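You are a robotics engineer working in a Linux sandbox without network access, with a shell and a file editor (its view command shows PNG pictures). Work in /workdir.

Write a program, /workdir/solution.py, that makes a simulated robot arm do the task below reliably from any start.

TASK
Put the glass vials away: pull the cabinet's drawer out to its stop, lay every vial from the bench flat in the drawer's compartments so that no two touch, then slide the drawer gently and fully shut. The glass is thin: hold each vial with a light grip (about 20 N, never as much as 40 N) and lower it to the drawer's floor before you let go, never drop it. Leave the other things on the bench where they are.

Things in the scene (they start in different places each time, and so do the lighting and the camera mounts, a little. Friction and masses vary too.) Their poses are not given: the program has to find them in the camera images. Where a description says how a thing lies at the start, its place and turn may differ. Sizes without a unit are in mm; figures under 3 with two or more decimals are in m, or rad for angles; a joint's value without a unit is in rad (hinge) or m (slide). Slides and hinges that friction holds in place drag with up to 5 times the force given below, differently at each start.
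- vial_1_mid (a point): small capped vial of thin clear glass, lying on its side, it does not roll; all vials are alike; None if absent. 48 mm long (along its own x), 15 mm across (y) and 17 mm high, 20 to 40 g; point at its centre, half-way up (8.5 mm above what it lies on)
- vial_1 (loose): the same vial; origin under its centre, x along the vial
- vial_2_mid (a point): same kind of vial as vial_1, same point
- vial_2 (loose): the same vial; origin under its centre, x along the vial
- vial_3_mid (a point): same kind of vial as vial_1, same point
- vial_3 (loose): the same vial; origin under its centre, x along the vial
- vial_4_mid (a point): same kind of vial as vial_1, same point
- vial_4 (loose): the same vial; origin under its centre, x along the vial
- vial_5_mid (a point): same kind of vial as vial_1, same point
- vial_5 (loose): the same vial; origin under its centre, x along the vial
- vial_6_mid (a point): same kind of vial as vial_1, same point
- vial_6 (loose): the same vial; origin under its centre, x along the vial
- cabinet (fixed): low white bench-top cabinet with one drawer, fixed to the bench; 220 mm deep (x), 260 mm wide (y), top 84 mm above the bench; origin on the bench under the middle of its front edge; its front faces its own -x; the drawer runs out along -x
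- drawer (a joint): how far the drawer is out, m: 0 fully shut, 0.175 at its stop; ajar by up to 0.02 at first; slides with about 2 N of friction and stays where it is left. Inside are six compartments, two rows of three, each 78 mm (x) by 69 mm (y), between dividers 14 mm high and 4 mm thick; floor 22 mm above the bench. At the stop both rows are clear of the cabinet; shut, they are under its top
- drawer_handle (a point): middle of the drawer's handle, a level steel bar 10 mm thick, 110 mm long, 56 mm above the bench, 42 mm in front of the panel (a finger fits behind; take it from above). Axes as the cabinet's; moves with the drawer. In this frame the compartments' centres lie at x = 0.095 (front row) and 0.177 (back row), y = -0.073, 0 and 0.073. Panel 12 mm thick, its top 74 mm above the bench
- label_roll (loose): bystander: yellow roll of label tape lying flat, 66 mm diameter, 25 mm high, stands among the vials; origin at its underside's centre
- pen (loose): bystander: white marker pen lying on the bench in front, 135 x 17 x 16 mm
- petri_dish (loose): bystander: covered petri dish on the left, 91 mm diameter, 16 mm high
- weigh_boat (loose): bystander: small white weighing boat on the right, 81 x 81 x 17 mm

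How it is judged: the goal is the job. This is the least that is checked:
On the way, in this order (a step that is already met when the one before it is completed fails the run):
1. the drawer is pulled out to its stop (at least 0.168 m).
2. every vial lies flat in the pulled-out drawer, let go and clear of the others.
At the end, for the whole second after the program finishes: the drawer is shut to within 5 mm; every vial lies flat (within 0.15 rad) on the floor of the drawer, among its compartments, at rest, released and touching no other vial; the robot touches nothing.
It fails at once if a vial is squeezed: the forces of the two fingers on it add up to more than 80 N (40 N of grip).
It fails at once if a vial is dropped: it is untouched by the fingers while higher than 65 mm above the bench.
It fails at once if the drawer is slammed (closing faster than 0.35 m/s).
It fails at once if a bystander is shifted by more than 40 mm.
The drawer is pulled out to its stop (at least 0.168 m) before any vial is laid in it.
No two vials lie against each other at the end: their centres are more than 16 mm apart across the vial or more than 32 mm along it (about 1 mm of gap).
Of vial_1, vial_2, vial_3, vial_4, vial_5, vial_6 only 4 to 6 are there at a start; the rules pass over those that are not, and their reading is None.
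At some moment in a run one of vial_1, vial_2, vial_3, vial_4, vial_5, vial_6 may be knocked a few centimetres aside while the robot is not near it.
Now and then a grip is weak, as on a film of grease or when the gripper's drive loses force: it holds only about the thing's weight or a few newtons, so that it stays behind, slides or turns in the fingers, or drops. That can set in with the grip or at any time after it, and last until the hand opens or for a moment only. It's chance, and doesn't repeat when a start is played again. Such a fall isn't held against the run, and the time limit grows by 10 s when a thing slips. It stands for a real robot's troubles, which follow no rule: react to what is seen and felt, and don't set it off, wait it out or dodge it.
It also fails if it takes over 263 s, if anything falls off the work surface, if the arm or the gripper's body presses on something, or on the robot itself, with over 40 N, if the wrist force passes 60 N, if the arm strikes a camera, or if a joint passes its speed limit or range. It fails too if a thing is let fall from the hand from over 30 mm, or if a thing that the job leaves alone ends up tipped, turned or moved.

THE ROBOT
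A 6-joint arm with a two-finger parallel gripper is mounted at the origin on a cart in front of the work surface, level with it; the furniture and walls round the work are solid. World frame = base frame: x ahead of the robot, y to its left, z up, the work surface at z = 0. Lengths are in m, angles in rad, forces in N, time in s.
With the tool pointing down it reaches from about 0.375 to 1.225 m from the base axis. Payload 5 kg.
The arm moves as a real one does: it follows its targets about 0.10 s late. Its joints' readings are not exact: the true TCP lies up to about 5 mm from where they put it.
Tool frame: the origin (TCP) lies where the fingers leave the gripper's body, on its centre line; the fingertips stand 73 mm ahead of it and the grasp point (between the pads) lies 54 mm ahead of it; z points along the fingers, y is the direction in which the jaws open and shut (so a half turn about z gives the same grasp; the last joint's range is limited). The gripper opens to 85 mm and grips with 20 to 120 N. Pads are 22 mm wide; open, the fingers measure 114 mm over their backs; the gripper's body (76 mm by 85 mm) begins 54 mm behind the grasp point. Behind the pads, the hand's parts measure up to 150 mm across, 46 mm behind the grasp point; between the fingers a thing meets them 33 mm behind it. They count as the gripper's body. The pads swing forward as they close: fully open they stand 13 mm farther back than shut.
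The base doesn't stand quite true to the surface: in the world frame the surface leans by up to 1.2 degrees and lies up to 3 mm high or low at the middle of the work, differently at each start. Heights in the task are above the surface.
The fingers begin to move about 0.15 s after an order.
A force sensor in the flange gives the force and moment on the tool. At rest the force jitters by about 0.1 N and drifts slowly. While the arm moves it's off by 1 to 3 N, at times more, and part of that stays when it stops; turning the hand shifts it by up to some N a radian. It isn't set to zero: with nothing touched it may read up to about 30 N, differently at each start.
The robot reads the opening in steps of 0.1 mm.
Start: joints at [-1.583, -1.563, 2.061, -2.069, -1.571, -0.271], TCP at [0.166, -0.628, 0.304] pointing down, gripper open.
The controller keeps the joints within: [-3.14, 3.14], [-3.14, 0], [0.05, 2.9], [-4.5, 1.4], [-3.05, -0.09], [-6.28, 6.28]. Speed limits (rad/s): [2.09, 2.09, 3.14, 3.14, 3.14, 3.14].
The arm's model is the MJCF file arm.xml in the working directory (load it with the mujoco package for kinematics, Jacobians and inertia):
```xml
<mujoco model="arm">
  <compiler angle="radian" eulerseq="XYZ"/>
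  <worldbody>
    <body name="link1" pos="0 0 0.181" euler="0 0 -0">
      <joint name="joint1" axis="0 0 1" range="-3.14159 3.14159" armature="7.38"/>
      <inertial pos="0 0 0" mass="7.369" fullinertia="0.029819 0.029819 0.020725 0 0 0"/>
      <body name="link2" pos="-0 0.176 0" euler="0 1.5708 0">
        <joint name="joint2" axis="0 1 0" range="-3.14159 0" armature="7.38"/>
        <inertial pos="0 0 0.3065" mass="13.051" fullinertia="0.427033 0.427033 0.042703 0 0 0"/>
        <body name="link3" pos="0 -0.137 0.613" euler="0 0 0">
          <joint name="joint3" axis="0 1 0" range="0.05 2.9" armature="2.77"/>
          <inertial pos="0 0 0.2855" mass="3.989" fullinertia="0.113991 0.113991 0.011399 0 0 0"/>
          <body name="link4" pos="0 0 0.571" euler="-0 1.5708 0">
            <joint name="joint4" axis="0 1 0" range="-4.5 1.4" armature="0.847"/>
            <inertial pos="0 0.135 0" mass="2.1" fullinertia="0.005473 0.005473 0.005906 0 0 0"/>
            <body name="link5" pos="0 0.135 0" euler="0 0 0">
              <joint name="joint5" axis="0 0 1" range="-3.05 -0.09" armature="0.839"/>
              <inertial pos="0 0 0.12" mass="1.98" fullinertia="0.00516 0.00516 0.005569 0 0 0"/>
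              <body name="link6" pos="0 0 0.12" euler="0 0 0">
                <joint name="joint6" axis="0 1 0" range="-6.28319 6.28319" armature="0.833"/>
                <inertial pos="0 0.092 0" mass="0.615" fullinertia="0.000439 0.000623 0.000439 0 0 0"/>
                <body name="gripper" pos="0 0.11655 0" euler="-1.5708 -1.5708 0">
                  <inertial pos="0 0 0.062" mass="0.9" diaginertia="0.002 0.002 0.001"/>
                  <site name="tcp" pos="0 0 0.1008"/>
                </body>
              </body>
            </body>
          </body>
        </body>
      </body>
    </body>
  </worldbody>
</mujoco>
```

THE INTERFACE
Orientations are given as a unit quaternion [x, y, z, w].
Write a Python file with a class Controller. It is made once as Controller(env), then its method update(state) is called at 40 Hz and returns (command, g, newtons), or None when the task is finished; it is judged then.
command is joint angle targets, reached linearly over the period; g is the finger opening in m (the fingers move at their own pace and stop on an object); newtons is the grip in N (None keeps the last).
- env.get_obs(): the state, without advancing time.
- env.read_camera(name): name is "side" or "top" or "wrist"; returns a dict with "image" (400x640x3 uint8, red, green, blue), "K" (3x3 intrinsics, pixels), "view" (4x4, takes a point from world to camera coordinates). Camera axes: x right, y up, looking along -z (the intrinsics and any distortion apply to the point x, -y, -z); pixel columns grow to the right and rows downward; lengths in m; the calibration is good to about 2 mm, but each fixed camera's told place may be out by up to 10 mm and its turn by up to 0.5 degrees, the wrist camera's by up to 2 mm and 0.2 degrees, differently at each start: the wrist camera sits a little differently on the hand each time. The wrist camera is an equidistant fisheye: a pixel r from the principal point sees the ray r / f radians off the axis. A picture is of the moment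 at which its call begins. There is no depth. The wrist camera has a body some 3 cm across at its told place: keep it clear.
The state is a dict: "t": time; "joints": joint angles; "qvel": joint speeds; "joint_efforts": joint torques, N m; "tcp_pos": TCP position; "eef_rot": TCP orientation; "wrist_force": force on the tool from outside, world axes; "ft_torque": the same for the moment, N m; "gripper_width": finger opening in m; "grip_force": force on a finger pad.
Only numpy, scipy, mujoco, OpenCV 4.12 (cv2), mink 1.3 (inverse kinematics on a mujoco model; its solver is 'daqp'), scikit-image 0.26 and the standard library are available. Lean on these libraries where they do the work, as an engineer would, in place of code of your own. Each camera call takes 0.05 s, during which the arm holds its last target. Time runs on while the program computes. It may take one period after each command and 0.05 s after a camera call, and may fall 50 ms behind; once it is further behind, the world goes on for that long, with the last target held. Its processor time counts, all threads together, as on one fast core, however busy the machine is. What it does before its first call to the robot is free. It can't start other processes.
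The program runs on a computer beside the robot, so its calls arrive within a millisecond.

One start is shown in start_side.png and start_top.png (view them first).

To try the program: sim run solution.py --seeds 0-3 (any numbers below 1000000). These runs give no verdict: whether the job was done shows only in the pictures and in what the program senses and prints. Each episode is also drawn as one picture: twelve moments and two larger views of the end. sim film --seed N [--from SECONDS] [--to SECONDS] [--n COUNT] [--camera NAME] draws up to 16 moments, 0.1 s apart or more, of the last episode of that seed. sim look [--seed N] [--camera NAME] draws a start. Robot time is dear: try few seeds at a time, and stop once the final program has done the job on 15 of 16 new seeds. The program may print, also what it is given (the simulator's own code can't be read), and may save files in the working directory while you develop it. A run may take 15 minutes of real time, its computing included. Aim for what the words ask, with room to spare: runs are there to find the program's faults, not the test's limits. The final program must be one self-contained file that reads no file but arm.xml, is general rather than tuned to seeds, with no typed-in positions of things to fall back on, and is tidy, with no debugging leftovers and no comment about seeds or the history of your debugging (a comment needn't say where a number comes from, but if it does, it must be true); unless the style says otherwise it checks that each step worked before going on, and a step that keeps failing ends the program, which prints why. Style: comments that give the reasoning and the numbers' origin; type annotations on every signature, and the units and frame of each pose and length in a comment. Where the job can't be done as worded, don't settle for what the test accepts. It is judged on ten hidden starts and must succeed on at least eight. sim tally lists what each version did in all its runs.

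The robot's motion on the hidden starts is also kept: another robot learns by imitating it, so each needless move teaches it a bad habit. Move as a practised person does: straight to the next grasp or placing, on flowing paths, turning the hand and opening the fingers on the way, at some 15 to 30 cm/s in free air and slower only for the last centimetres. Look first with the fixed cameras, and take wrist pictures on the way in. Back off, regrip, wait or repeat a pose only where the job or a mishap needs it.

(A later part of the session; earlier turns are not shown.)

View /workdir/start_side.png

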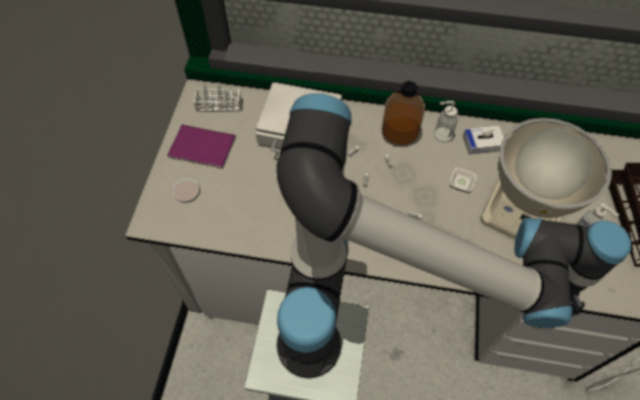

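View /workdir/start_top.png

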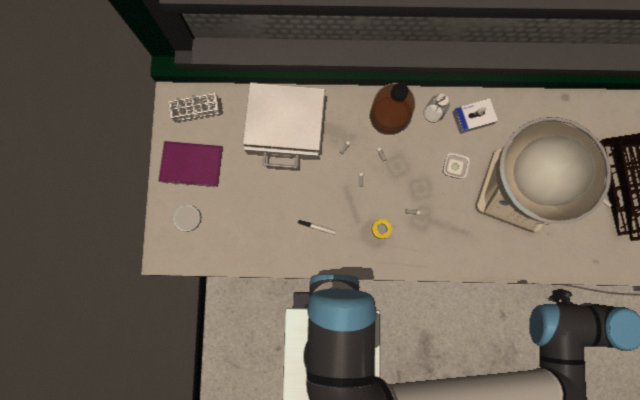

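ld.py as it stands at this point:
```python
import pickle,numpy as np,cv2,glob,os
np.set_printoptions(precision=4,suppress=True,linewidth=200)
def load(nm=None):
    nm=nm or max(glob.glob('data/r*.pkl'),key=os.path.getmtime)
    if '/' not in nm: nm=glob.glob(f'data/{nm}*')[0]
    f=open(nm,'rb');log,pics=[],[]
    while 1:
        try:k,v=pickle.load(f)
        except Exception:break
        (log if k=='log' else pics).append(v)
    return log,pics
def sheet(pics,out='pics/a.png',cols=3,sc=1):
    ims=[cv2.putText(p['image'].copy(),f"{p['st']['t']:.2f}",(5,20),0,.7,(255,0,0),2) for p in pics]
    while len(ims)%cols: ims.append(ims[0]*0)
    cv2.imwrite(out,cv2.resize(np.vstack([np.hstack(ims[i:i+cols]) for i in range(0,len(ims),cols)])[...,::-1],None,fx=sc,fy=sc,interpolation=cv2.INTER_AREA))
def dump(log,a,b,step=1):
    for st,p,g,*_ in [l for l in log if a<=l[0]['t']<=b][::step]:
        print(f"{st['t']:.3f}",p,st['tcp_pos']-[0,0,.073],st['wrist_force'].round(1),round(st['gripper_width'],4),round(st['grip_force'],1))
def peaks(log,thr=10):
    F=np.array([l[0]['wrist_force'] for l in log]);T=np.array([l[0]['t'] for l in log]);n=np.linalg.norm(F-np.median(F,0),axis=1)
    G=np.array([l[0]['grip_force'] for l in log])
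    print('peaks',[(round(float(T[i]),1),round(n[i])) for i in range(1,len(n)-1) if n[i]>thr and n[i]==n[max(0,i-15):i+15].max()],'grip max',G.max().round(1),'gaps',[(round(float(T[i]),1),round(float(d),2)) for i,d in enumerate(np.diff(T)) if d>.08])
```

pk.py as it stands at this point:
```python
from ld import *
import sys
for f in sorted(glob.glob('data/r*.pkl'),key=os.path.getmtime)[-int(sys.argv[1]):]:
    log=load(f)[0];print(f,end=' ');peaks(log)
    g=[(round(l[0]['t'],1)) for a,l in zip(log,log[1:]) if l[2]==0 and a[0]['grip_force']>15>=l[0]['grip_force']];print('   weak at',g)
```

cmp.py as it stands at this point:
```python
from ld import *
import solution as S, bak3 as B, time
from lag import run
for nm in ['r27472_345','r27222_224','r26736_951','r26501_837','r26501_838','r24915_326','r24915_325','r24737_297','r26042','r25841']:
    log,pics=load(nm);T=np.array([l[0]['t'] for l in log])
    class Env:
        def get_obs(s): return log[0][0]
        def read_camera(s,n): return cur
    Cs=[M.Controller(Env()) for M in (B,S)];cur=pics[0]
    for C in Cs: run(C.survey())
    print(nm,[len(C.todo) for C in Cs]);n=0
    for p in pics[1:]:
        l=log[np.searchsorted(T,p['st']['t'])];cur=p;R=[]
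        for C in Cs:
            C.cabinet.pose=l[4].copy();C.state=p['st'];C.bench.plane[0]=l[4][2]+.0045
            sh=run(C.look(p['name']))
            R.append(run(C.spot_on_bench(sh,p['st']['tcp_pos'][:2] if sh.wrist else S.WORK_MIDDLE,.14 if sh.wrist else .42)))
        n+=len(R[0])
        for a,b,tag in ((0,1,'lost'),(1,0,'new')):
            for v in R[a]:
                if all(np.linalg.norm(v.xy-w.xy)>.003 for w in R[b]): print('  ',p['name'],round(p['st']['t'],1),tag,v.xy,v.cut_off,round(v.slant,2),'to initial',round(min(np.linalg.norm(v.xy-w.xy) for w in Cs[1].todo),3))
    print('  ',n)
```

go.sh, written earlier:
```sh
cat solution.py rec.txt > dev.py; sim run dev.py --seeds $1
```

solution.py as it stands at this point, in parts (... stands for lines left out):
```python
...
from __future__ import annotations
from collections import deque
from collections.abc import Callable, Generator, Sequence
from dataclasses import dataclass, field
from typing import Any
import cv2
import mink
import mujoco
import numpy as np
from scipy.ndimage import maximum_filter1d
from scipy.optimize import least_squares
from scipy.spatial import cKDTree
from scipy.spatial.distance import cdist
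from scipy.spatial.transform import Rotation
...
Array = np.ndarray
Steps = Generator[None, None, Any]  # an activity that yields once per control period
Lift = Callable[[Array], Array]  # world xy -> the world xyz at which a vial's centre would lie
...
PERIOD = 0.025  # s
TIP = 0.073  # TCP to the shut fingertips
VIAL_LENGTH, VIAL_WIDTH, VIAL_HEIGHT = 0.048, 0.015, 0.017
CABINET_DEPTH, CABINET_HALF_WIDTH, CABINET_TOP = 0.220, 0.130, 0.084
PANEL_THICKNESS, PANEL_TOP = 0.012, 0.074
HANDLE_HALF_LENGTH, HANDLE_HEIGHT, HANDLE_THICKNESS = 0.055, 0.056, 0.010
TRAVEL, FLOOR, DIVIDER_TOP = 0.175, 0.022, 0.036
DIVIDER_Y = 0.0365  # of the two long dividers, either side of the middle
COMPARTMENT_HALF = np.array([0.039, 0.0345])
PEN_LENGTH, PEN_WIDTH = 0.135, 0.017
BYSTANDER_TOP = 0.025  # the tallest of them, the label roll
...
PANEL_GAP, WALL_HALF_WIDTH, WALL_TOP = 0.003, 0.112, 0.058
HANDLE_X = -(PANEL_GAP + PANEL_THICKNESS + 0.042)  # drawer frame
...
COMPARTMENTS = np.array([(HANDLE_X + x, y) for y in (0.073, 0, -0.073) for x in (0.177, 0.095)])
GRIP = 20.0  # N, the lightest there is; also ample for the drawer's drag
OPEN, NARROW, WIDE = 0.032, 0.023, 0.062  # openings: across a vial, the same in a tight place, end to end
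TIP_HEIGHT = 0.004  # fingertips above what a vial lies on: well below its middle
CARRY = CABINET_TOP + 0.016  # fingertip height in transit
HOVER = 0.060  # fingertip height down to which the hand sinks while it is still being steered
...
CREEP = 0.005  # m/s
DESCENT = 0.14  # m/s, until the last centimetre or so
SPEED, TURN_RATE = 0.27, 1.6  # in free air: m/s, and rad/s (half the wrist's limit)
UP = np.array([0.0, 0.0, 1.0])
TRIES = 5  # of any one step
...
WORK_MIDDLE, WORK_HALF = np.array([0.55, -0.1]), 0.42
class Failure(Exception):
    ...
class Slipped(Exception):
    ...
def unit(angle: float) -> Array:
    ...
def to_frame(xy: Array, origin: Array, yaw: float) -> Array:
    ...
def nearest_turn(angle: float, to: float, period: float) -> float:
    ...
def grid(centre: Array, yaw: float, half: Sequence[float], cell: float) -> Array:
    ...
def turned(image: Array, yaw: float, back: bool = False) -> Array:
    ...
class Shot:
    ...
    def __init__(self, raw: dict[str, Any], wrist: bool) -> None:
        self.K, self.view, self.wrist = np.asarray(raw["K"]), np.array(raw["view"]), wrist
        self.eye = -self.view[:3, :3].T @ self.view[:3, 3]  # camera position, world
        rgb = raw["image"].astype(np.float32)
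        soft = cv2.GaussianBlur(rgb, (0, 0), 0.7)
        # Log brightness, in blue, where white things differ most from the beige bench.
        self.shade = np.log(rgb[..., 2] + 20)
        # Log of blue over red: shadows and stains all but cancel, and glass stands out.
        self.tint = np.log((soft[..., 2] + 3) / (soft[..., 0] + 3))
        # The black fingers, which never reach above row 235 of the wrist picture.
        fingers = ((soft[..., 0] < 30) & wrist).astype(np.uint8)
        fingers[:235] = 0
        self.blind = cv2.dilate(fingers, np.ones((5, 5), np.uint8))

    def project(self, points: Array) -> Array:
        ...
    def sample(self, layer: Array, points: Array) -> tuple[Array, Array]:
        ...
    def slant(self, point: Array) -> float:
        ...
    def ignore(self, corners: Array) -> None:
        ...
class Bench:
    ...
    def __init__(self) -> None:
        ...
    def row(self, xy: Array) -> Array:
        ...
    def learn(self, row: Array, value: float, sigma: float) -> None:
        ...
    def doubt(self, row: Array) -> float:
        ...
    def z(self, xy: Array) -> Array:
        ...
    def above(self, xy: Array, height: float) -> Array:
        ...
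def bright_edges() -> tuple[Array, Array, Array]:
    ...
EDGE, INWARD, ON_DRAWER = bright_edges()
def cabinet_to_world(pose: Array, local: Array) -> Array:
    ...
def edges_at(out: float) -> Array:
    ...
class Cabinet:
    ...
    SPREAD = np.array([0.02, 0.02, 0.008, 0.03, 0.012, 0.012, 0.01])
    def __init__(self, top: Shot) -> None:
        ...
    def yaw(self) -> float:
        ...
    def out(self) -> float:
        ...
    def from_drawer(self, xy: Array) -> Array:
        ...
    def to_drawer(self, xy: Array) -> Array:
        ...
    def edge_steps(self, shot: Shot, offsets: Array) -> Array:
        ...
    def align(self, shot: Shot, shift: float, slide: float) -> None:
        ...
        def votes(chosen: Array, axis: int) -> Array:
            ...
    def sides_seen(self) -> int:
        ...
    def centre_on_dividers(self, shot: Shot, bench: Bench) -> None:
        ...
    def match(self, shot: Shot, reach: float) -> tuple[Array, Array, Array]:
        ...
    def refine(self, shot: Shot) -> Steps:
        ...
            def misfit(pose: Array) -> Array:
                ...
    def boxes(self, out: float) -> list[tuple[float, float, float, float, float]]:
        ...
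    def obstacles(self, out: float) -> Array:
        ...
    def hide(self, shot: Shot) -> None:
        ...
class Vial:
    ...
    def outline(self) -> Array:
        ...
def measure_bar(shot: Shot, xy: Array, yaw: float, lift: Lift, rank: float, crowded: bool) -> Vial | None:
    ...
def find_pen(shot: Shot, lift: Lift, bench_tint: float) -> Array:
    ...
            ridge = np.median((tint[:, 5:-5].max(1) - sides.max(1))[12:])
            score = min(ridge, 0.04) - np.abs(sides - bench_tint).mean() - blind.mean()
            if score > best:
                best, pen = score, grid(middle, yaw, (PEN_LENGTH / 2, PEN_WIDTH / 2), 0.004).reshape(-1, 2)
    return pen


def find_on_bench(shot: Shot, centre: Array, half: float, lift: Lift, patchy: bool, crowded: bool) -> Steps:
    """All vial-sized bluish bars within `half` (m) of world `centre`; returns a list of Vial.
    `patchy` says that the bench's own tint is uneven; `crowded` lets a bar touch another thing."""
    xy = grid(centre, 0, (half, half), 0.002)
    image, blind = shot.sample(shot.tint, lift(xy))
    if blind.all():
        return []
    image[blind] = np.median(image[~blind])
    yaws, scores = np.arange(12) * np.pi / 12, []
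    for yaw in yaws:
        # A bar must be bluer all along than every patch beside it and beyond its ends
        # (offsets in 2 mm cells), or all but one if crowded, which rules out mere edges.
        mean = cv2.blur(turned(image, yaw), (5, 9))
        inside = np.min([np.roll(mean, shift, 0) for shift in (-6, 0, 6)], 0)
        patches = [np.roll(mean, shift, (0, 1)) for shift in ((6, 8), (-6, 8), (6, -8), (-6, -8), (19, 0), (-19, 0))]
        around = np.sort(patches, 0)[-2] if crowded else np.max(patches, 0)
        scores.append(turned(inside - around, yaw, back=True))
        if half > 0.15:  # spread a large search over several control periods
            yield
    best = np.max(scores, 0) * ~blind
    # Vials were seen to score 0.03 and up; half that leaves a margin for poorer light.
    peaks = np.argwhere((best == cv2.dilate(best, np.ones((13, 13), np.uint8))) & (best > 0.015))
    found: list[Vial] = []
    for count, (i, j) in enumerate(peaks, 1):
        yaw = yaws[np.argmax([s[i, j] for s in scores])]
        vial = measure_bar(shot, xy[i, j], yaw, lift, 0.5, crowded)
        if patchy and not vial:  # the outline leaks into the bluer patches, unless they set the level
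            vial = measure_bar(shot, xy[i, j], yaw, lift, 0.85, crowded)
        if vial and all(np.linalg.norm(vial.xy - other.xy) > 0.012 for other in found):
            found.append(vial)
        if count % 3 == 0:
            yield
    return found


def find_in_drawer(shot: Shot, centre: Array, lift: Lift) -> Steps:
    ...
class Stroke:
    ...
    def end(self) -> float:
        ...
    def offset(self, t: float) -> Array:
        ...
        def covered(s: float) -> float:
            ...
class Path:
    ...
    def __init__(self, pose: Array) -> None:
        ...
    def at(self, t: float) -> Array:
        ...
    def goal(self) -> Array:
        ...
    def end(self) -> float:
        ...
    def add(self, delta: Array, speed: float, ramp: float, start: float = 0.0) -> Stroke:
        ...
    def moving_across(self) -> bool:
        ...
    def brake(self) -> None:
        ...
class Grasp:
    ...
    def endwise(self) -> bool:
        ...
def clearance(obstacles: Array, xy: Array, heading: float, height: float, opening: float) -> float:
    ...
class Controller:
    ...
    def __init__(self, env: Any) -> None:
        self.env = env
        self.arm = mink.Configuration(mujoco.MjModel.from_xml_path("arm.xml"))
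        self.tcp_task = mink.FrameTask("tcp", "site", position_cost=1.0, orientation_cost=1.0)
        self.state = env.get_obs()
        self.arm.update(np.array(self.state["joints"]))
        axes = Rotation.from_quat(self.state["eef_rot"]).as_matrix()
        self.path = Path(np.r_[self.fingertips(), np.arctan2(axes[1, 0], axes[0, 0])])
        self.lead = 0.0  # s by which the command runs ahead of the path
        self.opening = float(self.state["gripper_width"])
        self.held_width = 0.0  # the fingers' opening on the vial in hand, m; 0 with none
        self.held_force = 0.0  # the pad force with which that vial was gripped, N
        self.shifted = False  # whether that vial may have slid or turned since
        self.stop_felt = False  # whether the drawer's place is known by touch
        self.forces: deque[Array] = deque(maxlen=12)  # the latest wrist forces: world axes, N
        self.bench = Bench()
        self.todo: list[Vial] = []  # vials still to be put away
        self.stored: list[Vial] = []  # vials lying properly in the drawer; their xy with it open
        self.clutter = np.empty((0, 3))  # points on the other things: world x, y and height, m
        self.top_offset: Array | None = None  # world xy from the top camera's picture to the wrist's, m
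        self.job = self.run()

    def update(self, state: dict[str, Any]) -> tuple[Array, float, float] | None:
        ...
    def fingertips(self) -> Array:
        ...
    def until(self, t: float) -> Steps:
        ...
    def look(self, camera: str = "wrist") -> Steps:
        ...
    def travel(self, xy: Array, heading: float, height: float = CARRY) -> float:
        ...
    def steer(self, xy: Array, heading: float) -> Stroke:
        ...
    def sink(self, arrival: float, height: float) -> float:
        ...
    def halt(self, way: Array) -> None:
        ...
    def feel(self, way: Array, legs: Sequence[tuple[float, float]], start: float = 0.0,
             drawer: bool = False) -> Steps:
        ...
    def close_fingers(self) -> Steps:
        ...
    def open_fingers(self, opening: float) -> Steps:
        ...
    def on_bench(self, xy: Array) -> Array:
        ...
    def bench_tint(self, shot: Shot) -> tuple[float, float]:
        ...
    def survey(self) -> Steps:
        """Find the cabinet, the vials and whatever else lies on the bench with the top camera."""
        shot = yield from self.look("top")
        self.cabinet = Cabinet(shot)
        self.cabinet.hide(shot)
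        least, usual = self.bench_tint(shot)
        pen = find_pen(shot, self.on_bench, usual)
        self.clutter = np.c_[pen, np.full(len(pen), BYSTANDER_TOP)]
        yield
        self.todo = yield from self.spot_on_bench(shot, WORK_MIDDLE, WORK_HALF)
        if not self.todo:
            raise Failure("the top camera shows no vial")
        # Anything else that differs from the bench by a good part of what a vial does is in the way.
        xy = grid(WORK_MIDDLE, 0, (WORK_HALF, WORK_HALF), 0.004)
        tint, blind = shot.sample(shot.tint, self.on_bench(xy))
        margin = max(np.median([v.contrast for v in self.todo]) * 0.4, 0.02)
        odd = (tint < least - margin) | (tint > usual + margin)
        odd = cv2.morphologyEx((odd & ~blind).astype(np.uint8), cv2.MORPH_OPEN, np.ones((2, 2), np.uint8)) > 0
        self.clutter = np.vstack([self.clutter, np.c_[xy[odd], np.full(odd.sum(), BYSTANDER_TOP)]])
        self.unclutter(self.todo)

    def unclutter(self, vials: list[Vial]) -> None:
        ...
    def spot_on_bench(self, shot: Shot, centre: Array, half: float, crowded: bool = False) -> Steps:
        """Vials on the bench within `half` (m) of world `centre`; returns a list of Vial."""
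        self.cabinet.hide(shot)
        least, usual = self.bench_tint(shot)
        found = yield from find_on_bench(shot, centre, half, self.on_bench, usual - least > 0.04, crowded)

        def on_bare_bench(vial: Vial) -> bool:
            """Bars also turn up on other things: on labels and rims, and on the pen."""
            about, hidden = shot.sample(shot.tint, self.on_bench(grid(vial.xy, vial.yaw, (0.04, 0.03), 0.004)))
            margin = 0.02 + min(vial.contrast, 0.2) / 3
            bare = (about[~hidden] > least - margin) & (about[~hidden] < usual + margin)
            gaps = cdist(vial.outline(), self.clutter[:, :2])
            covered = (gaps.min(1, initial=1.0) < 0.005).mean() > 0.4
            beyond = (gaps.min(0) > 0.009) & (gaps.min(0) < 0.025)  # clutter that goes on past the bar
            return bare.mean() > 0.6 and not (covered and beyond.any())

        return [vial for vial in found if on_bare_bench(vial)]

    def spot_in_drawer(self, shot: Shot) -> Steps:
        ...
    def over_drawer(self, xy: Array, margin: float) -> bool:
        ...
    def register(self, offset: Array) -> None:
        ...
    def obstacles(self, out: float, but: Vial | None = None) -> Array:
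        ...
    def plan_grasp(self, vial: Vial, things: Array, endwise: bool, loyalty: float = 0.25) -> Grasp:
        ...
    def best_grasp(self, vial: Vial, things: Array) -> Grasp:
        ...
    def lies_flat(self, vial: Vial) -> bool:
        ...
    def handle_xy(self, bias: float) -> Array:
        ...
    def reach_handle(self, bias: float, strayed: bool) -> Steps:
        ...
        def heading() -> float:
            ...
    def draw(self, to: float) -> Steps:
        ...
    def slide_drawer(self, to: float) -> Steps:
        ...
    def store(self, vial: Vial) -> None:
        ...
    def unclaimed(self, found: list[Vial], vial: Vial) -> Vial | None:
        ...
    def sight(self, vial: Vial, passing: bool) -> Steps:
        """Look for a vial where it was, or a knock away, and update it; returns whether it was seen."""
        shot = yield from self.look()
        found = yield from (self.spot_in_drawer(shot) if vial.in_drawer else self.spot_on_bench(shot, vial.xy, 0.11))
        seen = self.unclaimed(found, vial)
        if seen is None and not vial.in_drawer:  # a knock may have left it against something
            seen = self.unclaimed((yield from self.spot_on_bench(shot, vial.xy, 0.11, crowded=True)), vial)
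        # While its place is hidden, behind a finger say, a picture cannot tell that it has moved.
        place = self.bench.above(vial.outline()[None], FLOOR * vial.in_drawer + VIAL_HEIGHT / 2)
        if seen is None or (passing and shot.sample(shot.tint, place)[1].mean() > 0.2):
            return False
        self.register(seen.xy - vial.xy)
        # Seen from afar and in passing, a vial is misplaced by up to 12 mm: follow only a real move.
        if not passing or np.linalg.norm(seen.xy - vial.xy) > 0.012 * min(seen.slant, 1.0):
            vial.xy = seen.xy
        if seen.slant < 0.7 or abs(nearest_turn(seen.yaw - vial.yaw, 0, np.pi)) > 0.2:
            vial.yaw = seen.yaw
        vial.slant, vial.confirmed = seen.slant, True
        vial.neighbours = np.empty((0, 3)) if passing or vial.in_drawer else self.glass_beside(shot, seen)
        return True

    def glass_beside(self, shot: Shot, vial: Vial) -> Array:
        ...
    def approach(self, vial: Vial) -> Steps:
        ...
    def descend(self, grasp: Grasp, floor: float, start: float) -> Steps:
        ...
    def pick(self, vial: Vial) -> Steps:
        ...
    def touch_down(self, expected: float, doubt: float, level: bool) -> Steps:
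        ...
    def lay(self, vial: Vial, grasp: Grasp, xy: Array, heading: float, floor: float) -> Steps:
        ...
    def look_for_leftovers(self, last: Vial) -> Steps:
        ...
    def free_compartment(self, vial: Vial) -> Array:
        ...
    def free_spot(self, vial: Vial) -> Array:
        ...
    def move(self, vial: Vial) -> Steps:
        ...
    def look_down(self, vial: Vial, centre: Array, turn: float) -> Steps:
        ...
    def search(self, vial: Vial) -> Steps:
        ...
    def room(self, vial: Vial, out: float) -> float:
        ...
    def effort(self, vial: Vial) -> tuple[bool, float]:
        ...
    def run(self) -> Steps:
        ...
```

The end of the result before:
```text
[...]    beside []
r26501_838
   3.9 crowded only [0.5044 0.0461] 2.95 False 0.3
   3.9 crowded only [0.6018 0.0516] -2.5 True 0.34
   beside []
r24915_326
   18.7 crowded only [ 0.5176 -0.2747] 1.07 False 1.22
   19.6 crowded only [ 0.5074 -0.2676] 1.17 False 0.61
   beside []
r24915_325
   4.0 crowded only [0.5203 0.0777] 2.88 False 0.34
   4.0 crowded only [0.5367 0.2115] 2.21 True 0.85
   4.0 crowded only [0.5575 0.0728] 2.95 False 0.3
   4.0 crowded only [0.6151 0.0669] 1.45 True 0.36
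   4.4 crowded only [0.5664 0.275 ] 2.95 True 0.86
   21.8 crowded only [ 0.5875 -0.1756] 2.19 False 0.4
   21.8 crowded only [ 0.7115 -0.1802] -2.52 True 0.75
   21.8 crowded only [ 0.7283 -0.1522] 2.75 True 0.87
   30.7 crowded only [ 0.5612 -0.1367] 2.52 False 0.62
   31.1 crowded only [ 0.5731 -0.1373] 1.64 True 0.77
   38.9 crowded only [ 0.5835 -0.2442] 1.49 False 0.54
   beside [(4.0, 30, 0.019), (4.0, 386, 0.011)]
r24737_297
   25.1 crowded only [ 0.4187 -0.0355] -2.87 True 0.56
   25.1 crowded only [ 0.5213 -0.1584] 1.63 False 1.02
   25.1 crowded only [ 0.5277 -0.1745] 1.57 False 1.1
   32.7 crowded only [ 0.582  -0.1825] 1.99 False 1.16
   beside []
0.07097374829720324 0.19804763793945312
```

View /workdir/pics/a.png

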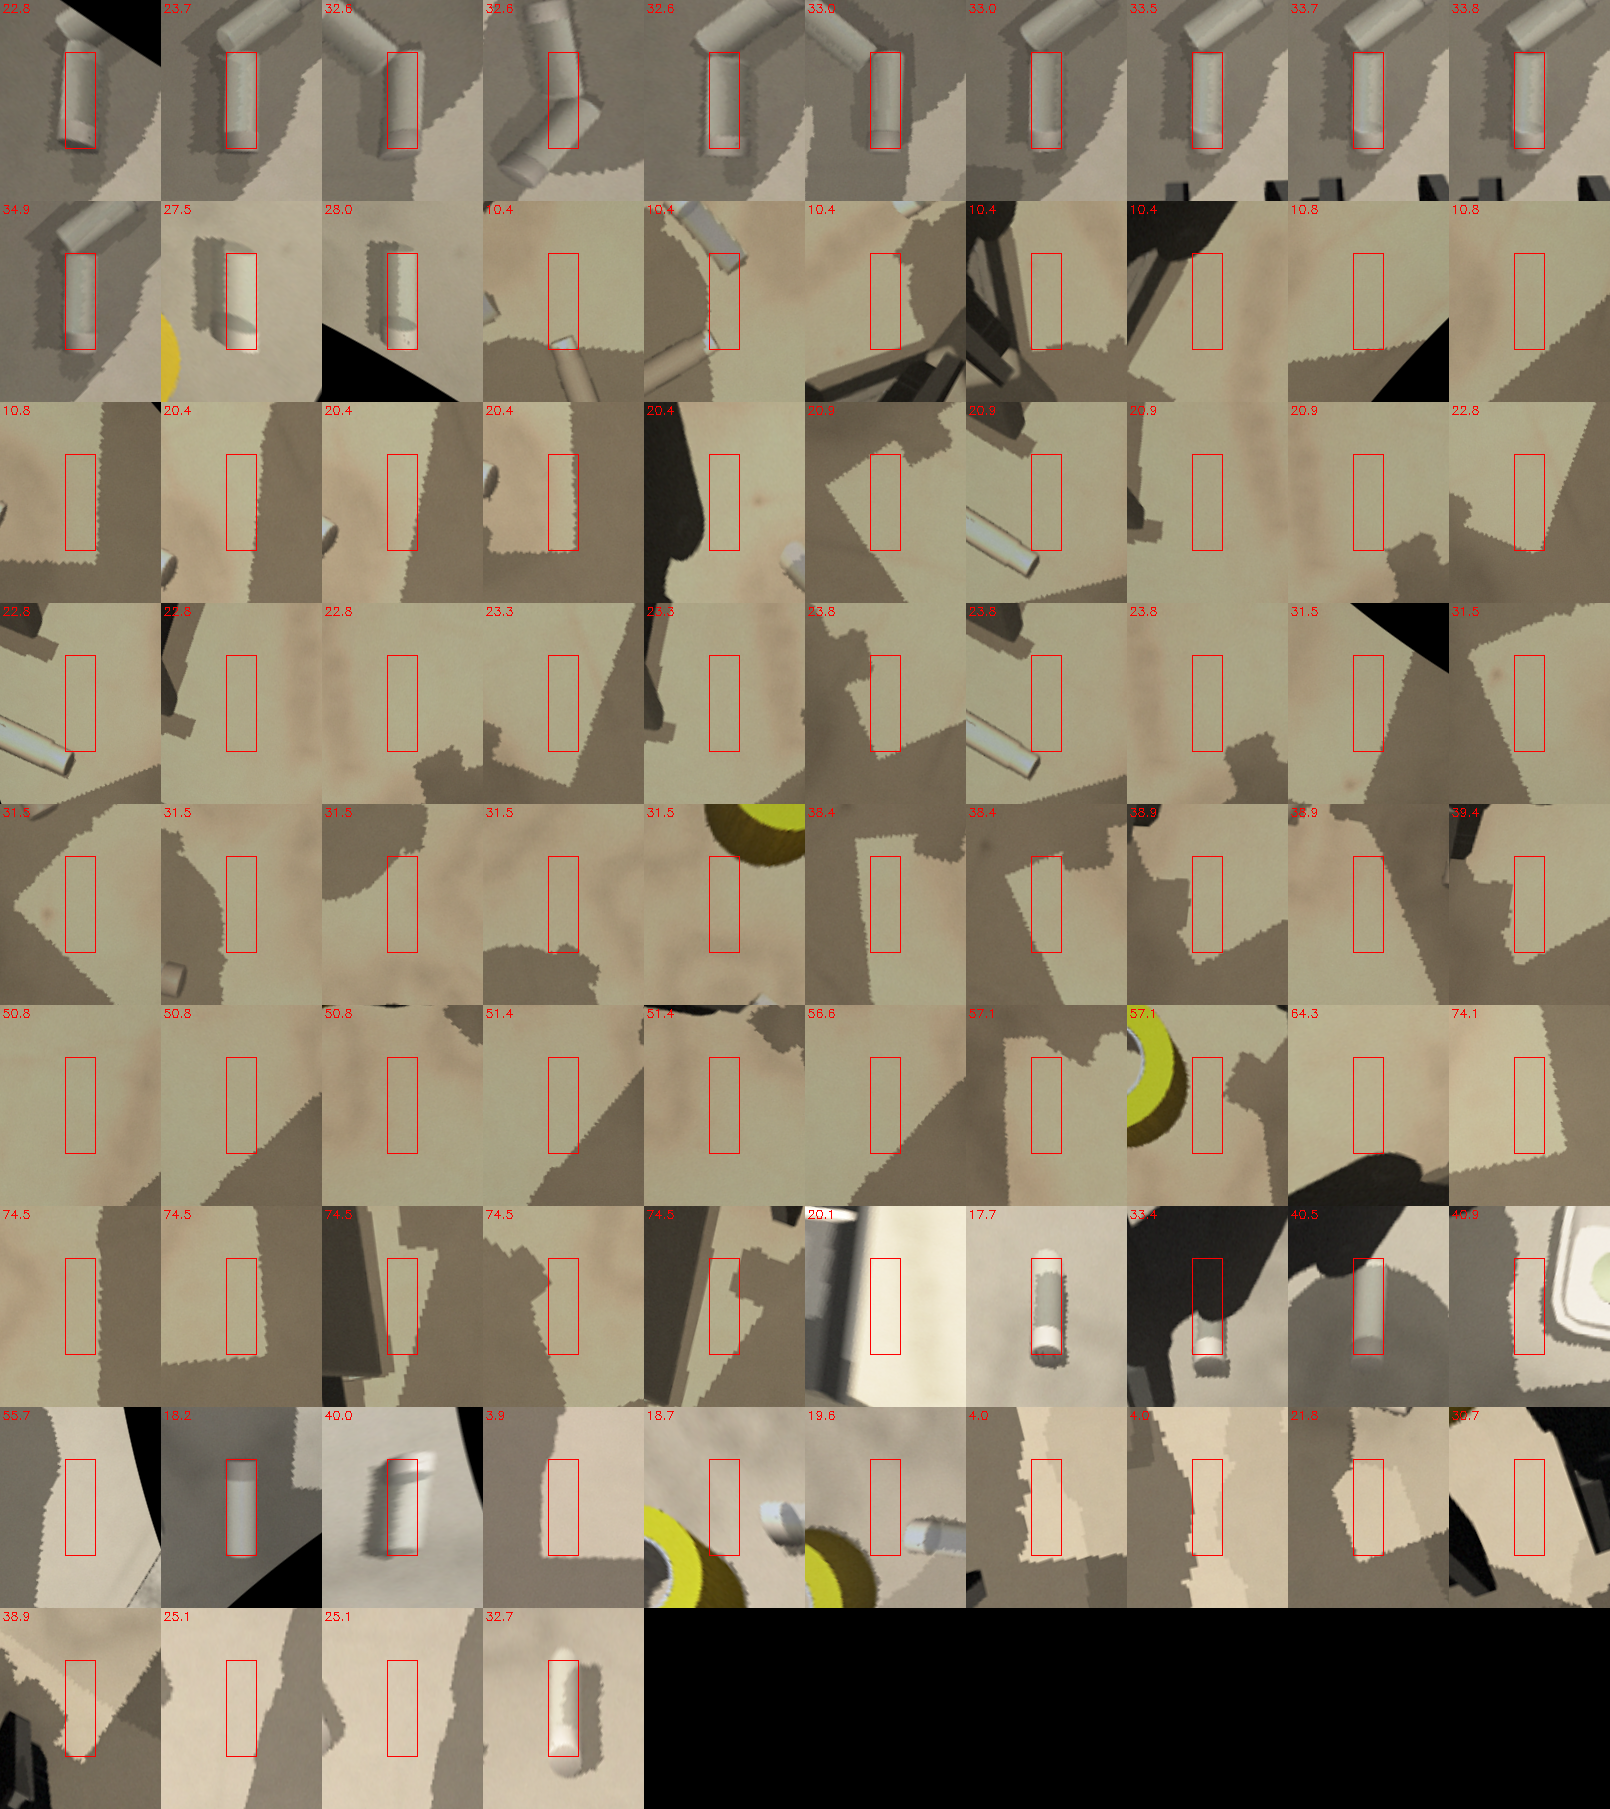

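```bash
cd /workdir && cat > ed.py <<'EOF'
s = open('solution.py').read()
def rep(a, b, n=1):
    global s
    assert s.count(a) == n, (s.count(a), a)
    s = s.replace(a, b)
rep('''patchy: bool, crowded: bool) -> Steps:''', '''patchy: bool, glass: float | None) -> Steps:''')
rep('''is uneven; `crowded` lets a bar touch another thing."""
''', '''is uneven. Given the least tint of `glass`, the search
    is for crowded bars: these have to reach that tint, but they may touch another thing."""
    crowded = glass is not None
''')
rep('''        if half > 0.15:  # spread a large search over several control periods
''', '''        if half > 0.15 or (crowded and len(scores) % 4 == 0):  # spread the work over several periods
''')
rep('''    best = np.max(scores, 0) * ~blind
''', '''    best = np.max(scores, 0) * ~blind
    if crowded:
        best *= cv2.blur(image, (5, 5)) > glass
''')
rep('''        found = yield from find_on_bench(shot, centre, half, self.on_bench, usual - least > 0.04, crowded)
''', '''        glass = usual + self.contrast / 3 if crowded else None
        found = yield from find_on_bench(shot, centre, half, self.on_bench, usual - least > 0.04, glass)
''')
rep("margin = max(np.median([v.contrast for v in self.todo]) * 0.4, 0.02)", "self.contrast = float(np.median([v.contrast for v in self.todo]))\n        margin = max(0.4 * self.contrast, 0.02)")
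rep('''        self.top_offset: Array | None = None''', '''        self.contrast = 0.0  # the vials' tint against the bench's, in this light
        self.top_offset: Array | None = None''')
rep("if seen is None and not vial.in_drawer:  # a knock", "if seen is None and not (passing or vial.in_drawer):  # a knock")
open('solution.py', 'w').write(s)
EOF
python ed.py; python cr.py | grep -v True
```

View /workdir/pics/a.png

```text
r30063_57
   22.8 crowded only [ 0.5984 -0.1355] 0.91 False 0.93
   23.7 crowded only [ 0.5937 -0.1332] 0.85 False 0.37
   32.6 crowded only [ 0.563  -0.1612] 3.1 False 0.9
   32.6 crowded only [ 0.5805 -0.1543] -2.49 False 0.92
   32.6 crowded only [ 0.5969 -0.1388] 0.86 False 0.91
   33.0 crowded only [ 0.5605 -0.1584] 3.09 False 0.3
   33.0 crowded only [ 0.597  -0.1326] 0.85 False 0.36
   33.5 crowded only [ 0.5967 -0.1309] 0.85 False 0.32
   33.7 crowded only [ 0.5966 -0.1307] 0.85 False 0.33
   33.8 crowded only [ 0.5965 -0.1308] 0.86 False 0.33
   34.9 crowded only [ 0.5947 -0.1328] 0.85 False 0.06
   beside [(33.5, 103, 0.019), (33.7, 97, 0.019), (33.8, 112, 0.019)]
r29415_766
   27.5 crowded only [ 0.5156 -0.3642] -2.52 False 1.21
   28.0 crowded only [ 0.5145 -0.3635] -2.52 False 0.66
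   beside []
r29415_767
   74.5 crowded only [ 0.6102 -0.1496] 1.14 False 0.22
   74.5 crowded only [ 0.6529 -0.0348] 3.02 False 0.36
   74.5 crowded only [ 0.675  -0.0367] -2.91 False 0.42
   beside []
r27472_345
   beside []
r27222_224
   3.6 crowded only [ 0.5443 -0.179 ] 2.9 False 0.17
   17.7 crowded only [ 0.6782 -0.2399] 2.38 False 0.81
   33.4 crowded only [ 0.5098 -0.262 ] -3.12 False 0.77
   40.5 crowded only [ 0.6816 -0.2455] 2.43 False 0.69
   beside [(40.9, 9, 0.033)]
r26736_951
   18.2 crowded only [ 0.426 -0.101] 2.72 False 0.2
   40.0 crowded only [ 0.472  -0.3769] 2.71 False 1.29
   beside [(41.0, 75, 0.027), (43.8, 80, 0.027)]
r26501_837
   beside []
r26501_838
   beside []
r24915_326
   beside []
r24915_325
   10.7 crowded only [ 0.6323 -0.2939] 1.02 False 0.86
   beside []
r24737_297
   25.1 crowded only [ 0.5213 -0.1584] 1.63 False 1.02
   25.1 crowded only [ 0.5277 -0.1745] 1.57 False 1.1
   32.7 crowded only [ 0.582  -0.1825] 1.99 False 1.16
   beside []
0.06333270316987526 0.13667941093444824
```

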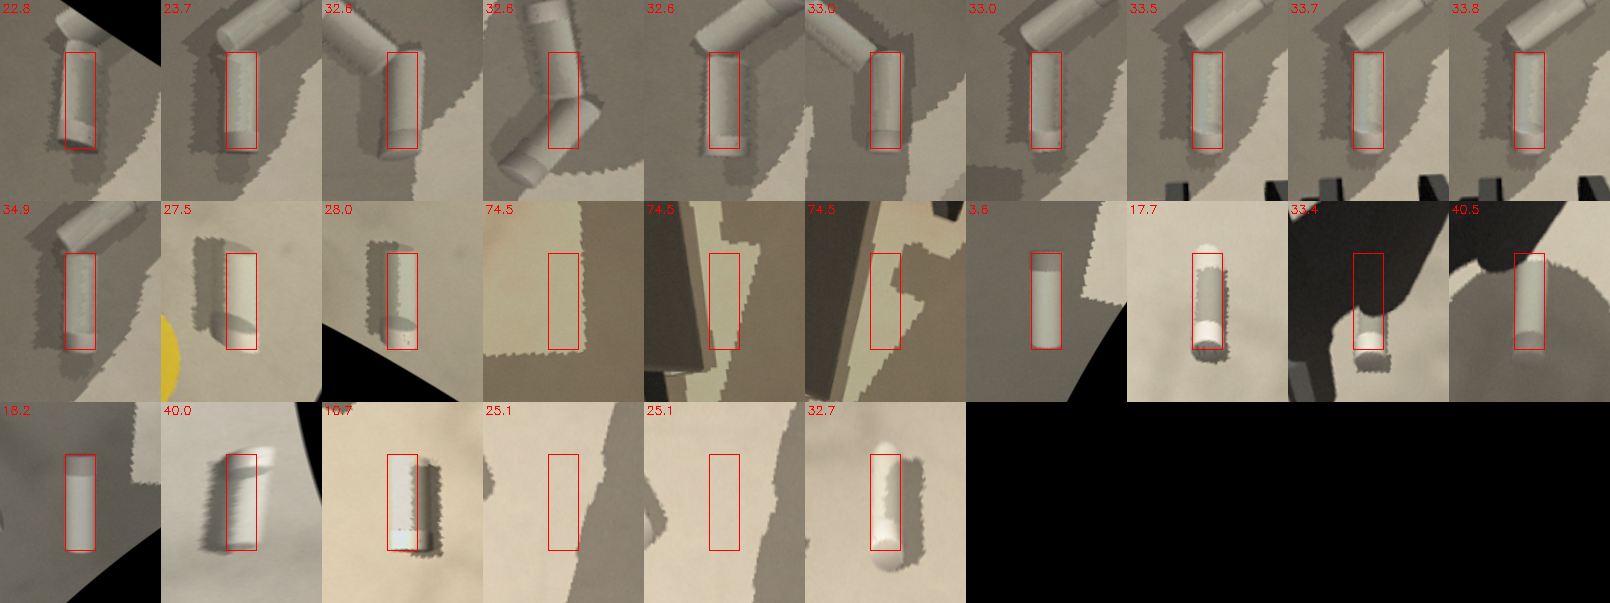

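```bash
cd /workdir && python - <<'EOF'
from ld import *
for nm in ['r30063_57','r29415_766','r29415_767','r27472_345','r27222_224','r26736_951','r26501_837','r26501_838','r24915_326','r24915_325','r24737_297']:
    log,pics=load(nm);W=np.array([cv2.GaussianBlur(p['image'][...,0],(0,0),.7) for p in pics if p['name']=='wrist'])
    m=np.percentile(W,90,axis=0)<45;m[:235]=0;m=cv2.erode(m.astype('u1'),np.ones((5,5)))>0
    print(nm,m.sum(),np.percentile(W[:,m],[50,90,97,99]),'worst pic share>=30',(W[:,m]>=30).mean(1).max().round(2))
EOF
sh go.sh 501,503 2>&1 | grep -v 'sight True\|feel' | cut -c1-110; python pk.py 2
```

```text
r30063_57 30820 [11. 19. 27. 35.] worst pic share>=30 0.14
r29415_766 28807 [21. 30. 35. 46.] worst pic share>=30 0.49
r29415_767 21300 [15. 27. 32. 36.] worst pic share>=30 0.19
r27472_345 29603 [13. 20. 29. 39.] worst pic share>=30 0.15
r27222_224 20739 [ 26.  36.  43. 158.] worst pic share>=30 0.62
r26736_951 24824 [ 12.  18.  31. 171.] worst pic share>=30 0.25
r26501_837 29500 [10. 17. 23. 28.] worst pic share>=30 0.11
r26501_838 30113 [11. 19. 25. 29.] worst pic share>=30 0.13
r24915_326 30451 [17. 24. 27. 29.] worst pic share>=30 0.04
r24915_325 31329 [ 9. 16. 23. 30.] worst pic share>=30 0.03
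r24737_297 25826 [ 14.  22.  39. 159.] worst pic share>=30 0.3
seed 501: ran (70.03 s)
  peaks (forces smoothed over 0.04 s; joint_speed as a share of its limit): {'wrist_N': 20.1, 'joint_speed': 0
  printed:
    data/r34997_288.pkl
      5.8 grip 0.0090 27.1
      10.7 sight False [ 0.4448 -0.1207] [0. 0.] inf
      15.0 grip 0.0143 25.0
      24.4 grip 0.0143 23.5
      30.7 sight False [ 0.6027 -0.1326] [0. 0.] inf
      31.1 sight False [ 0.6027 -0.1326] [0. 0.] inf
      33.4 grip 0.0143 23.8
      41.0 grip 0.0143 24.4
      46.6 sight False [ 0.399  -0.2649] [0. 0.] inf
      49.0 grip 0.0143 24.2
      55.0 sight False [ 0.4449 -0.3715] [0. 0.] inf
      55.5 sight False [ 0.4449 -0.3715] [0. 0.] inf
      58.0 grip 0.0143 24.3
      65.1 grip 0.0091 26.7
    Done: 6 vials are in the drawer, and it is shut.
seed 503: ran (72.13 s)
  peaks (forces smoothed over 0.04 s; joint_speed as a share of its limit): {'wrist_N': 17.22, 'joint_speed': 
  printed:
    data/r34997_289.pkl
      2.9 sight False [ 0.507  -0.0779] [0. 0.] inf
      7.7 grip 0.0143 25.4
      15.7 grip 0.0091 26.9
      22.2 grip 0.0143 23.5
      30.8 grip 0.0143 23.9
      38.3 grip 0.0143 23.6
      45.4 grip 0.0143 23.7
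      53.9 grip 0.0143 23.5
      60.9 grip 0.0143 23.8
      67.2 grip 0.0091 26.9
    Done: 6 vials are in the drawer, and it is shut.
seed 501 drawn, picture: /workdir/pics/film_40_501.png
seed 503 drawn, picture: /workdir/pics/film_40_503.png
2 run
data/r34997_288.pkl peaks [(5.8, 15), (6.8, 10), (9.3, 22), (14.6, 17), (65.3, 11), (67.7, 19)] grip max 29.1 gaps []
   weak at []
data/r34997_289.pkl peaks [(7.2, 13), (12.7, 13), (16.5, 14), (18.7, 19), (68.2, 13), (69.7, 22)] grip max 28.2 gaps []
   weak at [7.8]
```

```bash
cd /workdir && cat > ed.py <<'EOF'
s = open('solution.py').read()
def rep(a, b, n=1):
    global s
    assert s.count(a) == n, (s.count(a), a)
    s = s.replace(a, b)
rep('''        # The black fingers, which never reach above row 235 of the wrist picture.
        fingers = ((soft[..., 0] < 30) & wrist).astype(np.uint8)
''', '''        # The black fingers, which never reach above row 235 of the wrist picture, are about as dark
        # as the hand's body, which fills the middle of its bottom edge.
        fingers = ((soft[..., 0] < np.median(soft[375:, 290:370, 0]) + 18) & wrist).astype(np.uint8)
''')
open('solution.py', 'w').write(s)
EOF
python ed.py; awk 'length>120{print FNR": "length}' solution.py; python - <<'EOF'
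from ld import *
import solution as S
ims=[]
for nm in ['r30063_57','r29415_766','r29415_767','r27222_224']:
    log,pics=load(nm);W=[p for p in pics if p['name']=='wrist']
    for p in W[2::len(W)//4][:4]:
        s=S.Shot(p,True);im=p['image'].copy();im[s.blind>0,0]=140;ims.append(im[::,::][150:])
cv2.imwrite('pics/a.png',cv2.resize(np.vstack([np.hstack(ims[i:i+4]) for i in range(0,16,4)])[...,::-1],None,fx=.7,fy=.7))
EOF
python cmp.py
```

View /workdir/pics/a.png

```text
r27472_345 [6, 6]
   wrist 36.3 lost [0.3968 0.0357] True 0.65 to initial 0.221
   24
r27222_224 [6, 6]
   wrist 10.8 lost [ 0.7663 -0.0896] True 0.88 to initial 0.139
   wrist 18.1 lost [ 0.7623 -0.0866] True 0.92 to initial 0.135
   wrist 40.9 lost [ 0.7067 -0.3119] True 0.67 to initial 0.069
   wrist 54.8 lost [ 0.5465 -0.0721] True 0.86 to initial 0.086
   37
r26736_951 [6, 6]
   wrist 3.8 lost [0.4528 0.0461] False 0.55 to initial 0.137
   wrist 12.4 lost [0.4514 0.0474] False 0.64 to initial 0.138
   43
r26501_837 [6, 6]
   18
r26501_838 [5, 5]
   15
r24915_326 [5, 5]
   14
r24915_325 [5, 5]
   wrist 4.0 lost [0.4048 0.077 ] False 0.68 to initial 0.306
   wrist 10.2 lost [0.4041 0.0783] True 0.62 to initial 0.308
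   wrist 20.9 new [0.6803 0.0202] True 0.64 to initial 0.233
   wrist 30.2 lost [0.4035 0.0806] False 0.33 to initial 0.31
   20
r24737_297 [5, 5]
   37
r26042 [6, 6]
   wrist 3.4 lost [0.3722 0.0034] False 0.43 to initial 0.102
   wrist 17.8 lost [0.3734 0.0054] False 0.34 to initial 0.102
   wrist 18.2 lost [0.3727 0.0045] False 0.54 to initial 0.102
   wrist 46.1 lost [0.3735 0.0047] False 0.39 to initial 0.101
   32
r25841 [4, 4]
   wrist 16.7 lost [0.3908 0.0534] False 0.36 to initial 0.247
   26
```

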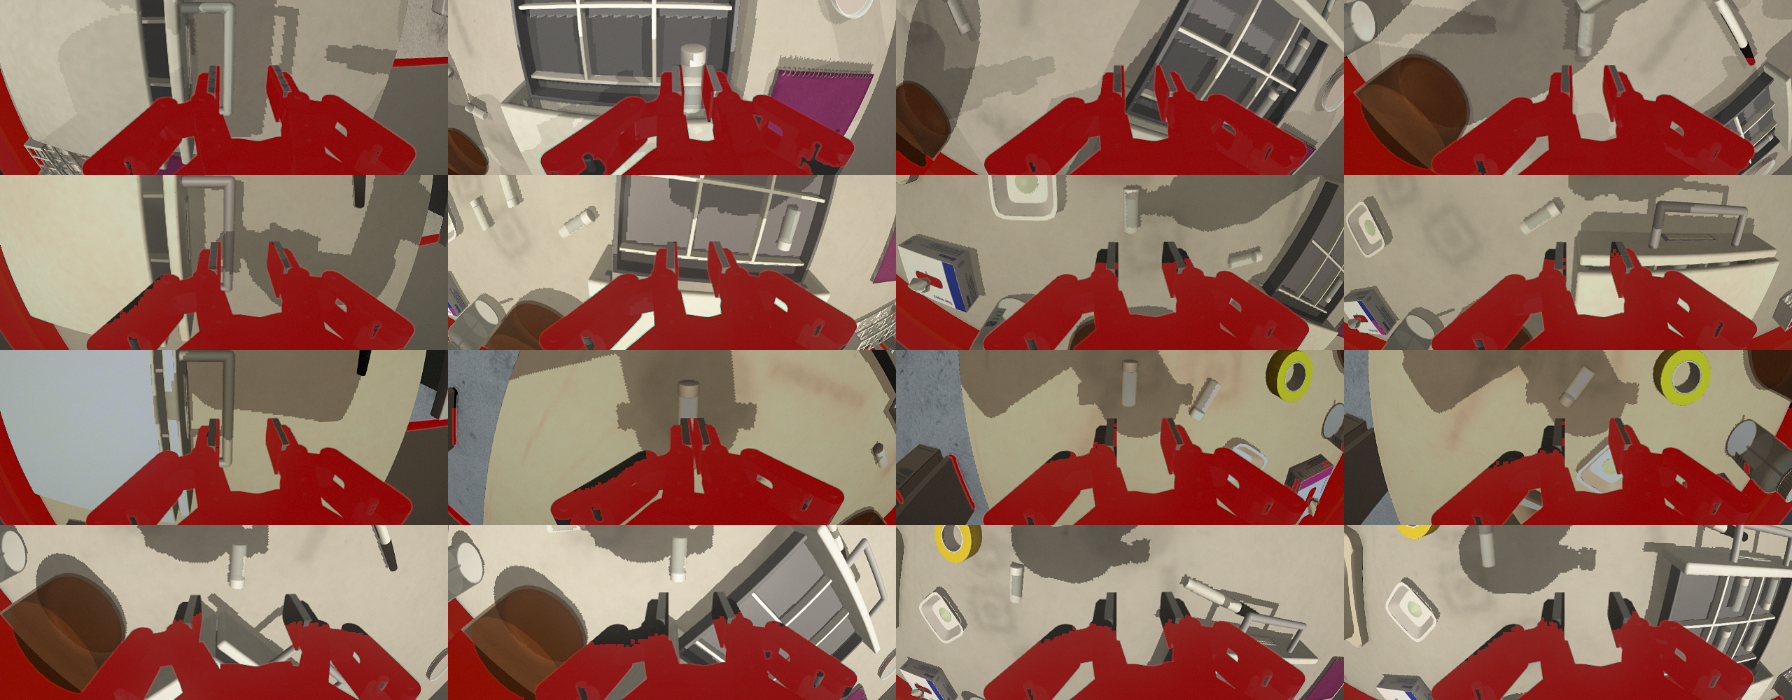

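```bash
cd /workdir && sed -i 's/< np.median(soft\[375:, 290:370, 0\]) + 18)/< 1.5 * np.median(soft[375:, 290:370, 0]) + 18)/' solution.py && python cmp.py | grep -c lost; md5sum solution.py; sim run solution.py --seeds 600-603
```

```text
15
3d31b647f42ebaef2cc0fa11c7d08a98  solution.py
seed 600: ran (56.85 s)
  peaks (forces smoothed over 0.04 s; joint_speed as a share of its limit): {'wrist_N': 15.68, 'joint_speed': 0.59}
  printed:
    Done: 4 vials are in the drawer, and it is shut.
seed 601: ran (69.13 s)
  peaks (forces smoothed over 0.04 s; joint_speed as a share of its limit): {'wrist_N': 13.13, 'joint_speed': 0.55}
  printed:
    Done: 6 vials are in the drawer, and it is shut.
seed 602: ran (57.8 s)
  peaks (forces smoothed over 0.04 s; joint_speed as a share of its limit): {'wrist_N': 22.25, 'joint_speed': 0.55}
  printed:
    Done: 5 vials are in the drawer, and it is shut.
seed 603: ran (66.28 s)
  peaks (forces smoothed over 0.04 s; joint_speed as a share of its limit): {'wrist_N': 22.66, 'joint_speed': 0.58}
  printed:
    Done: 5 vials are in the drawer, and it is shut.
seed 600 drawn, picture: /workdir/pics/film_44_600.png
seed 601 drawn, picture: /workdir/pics/film_44_601.png
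seed 602 drawn, picture: /workdir/pics/film_44_602.png
seed 603 drawn, picture: /workdir/pics/film_44_603.png
4 run
```

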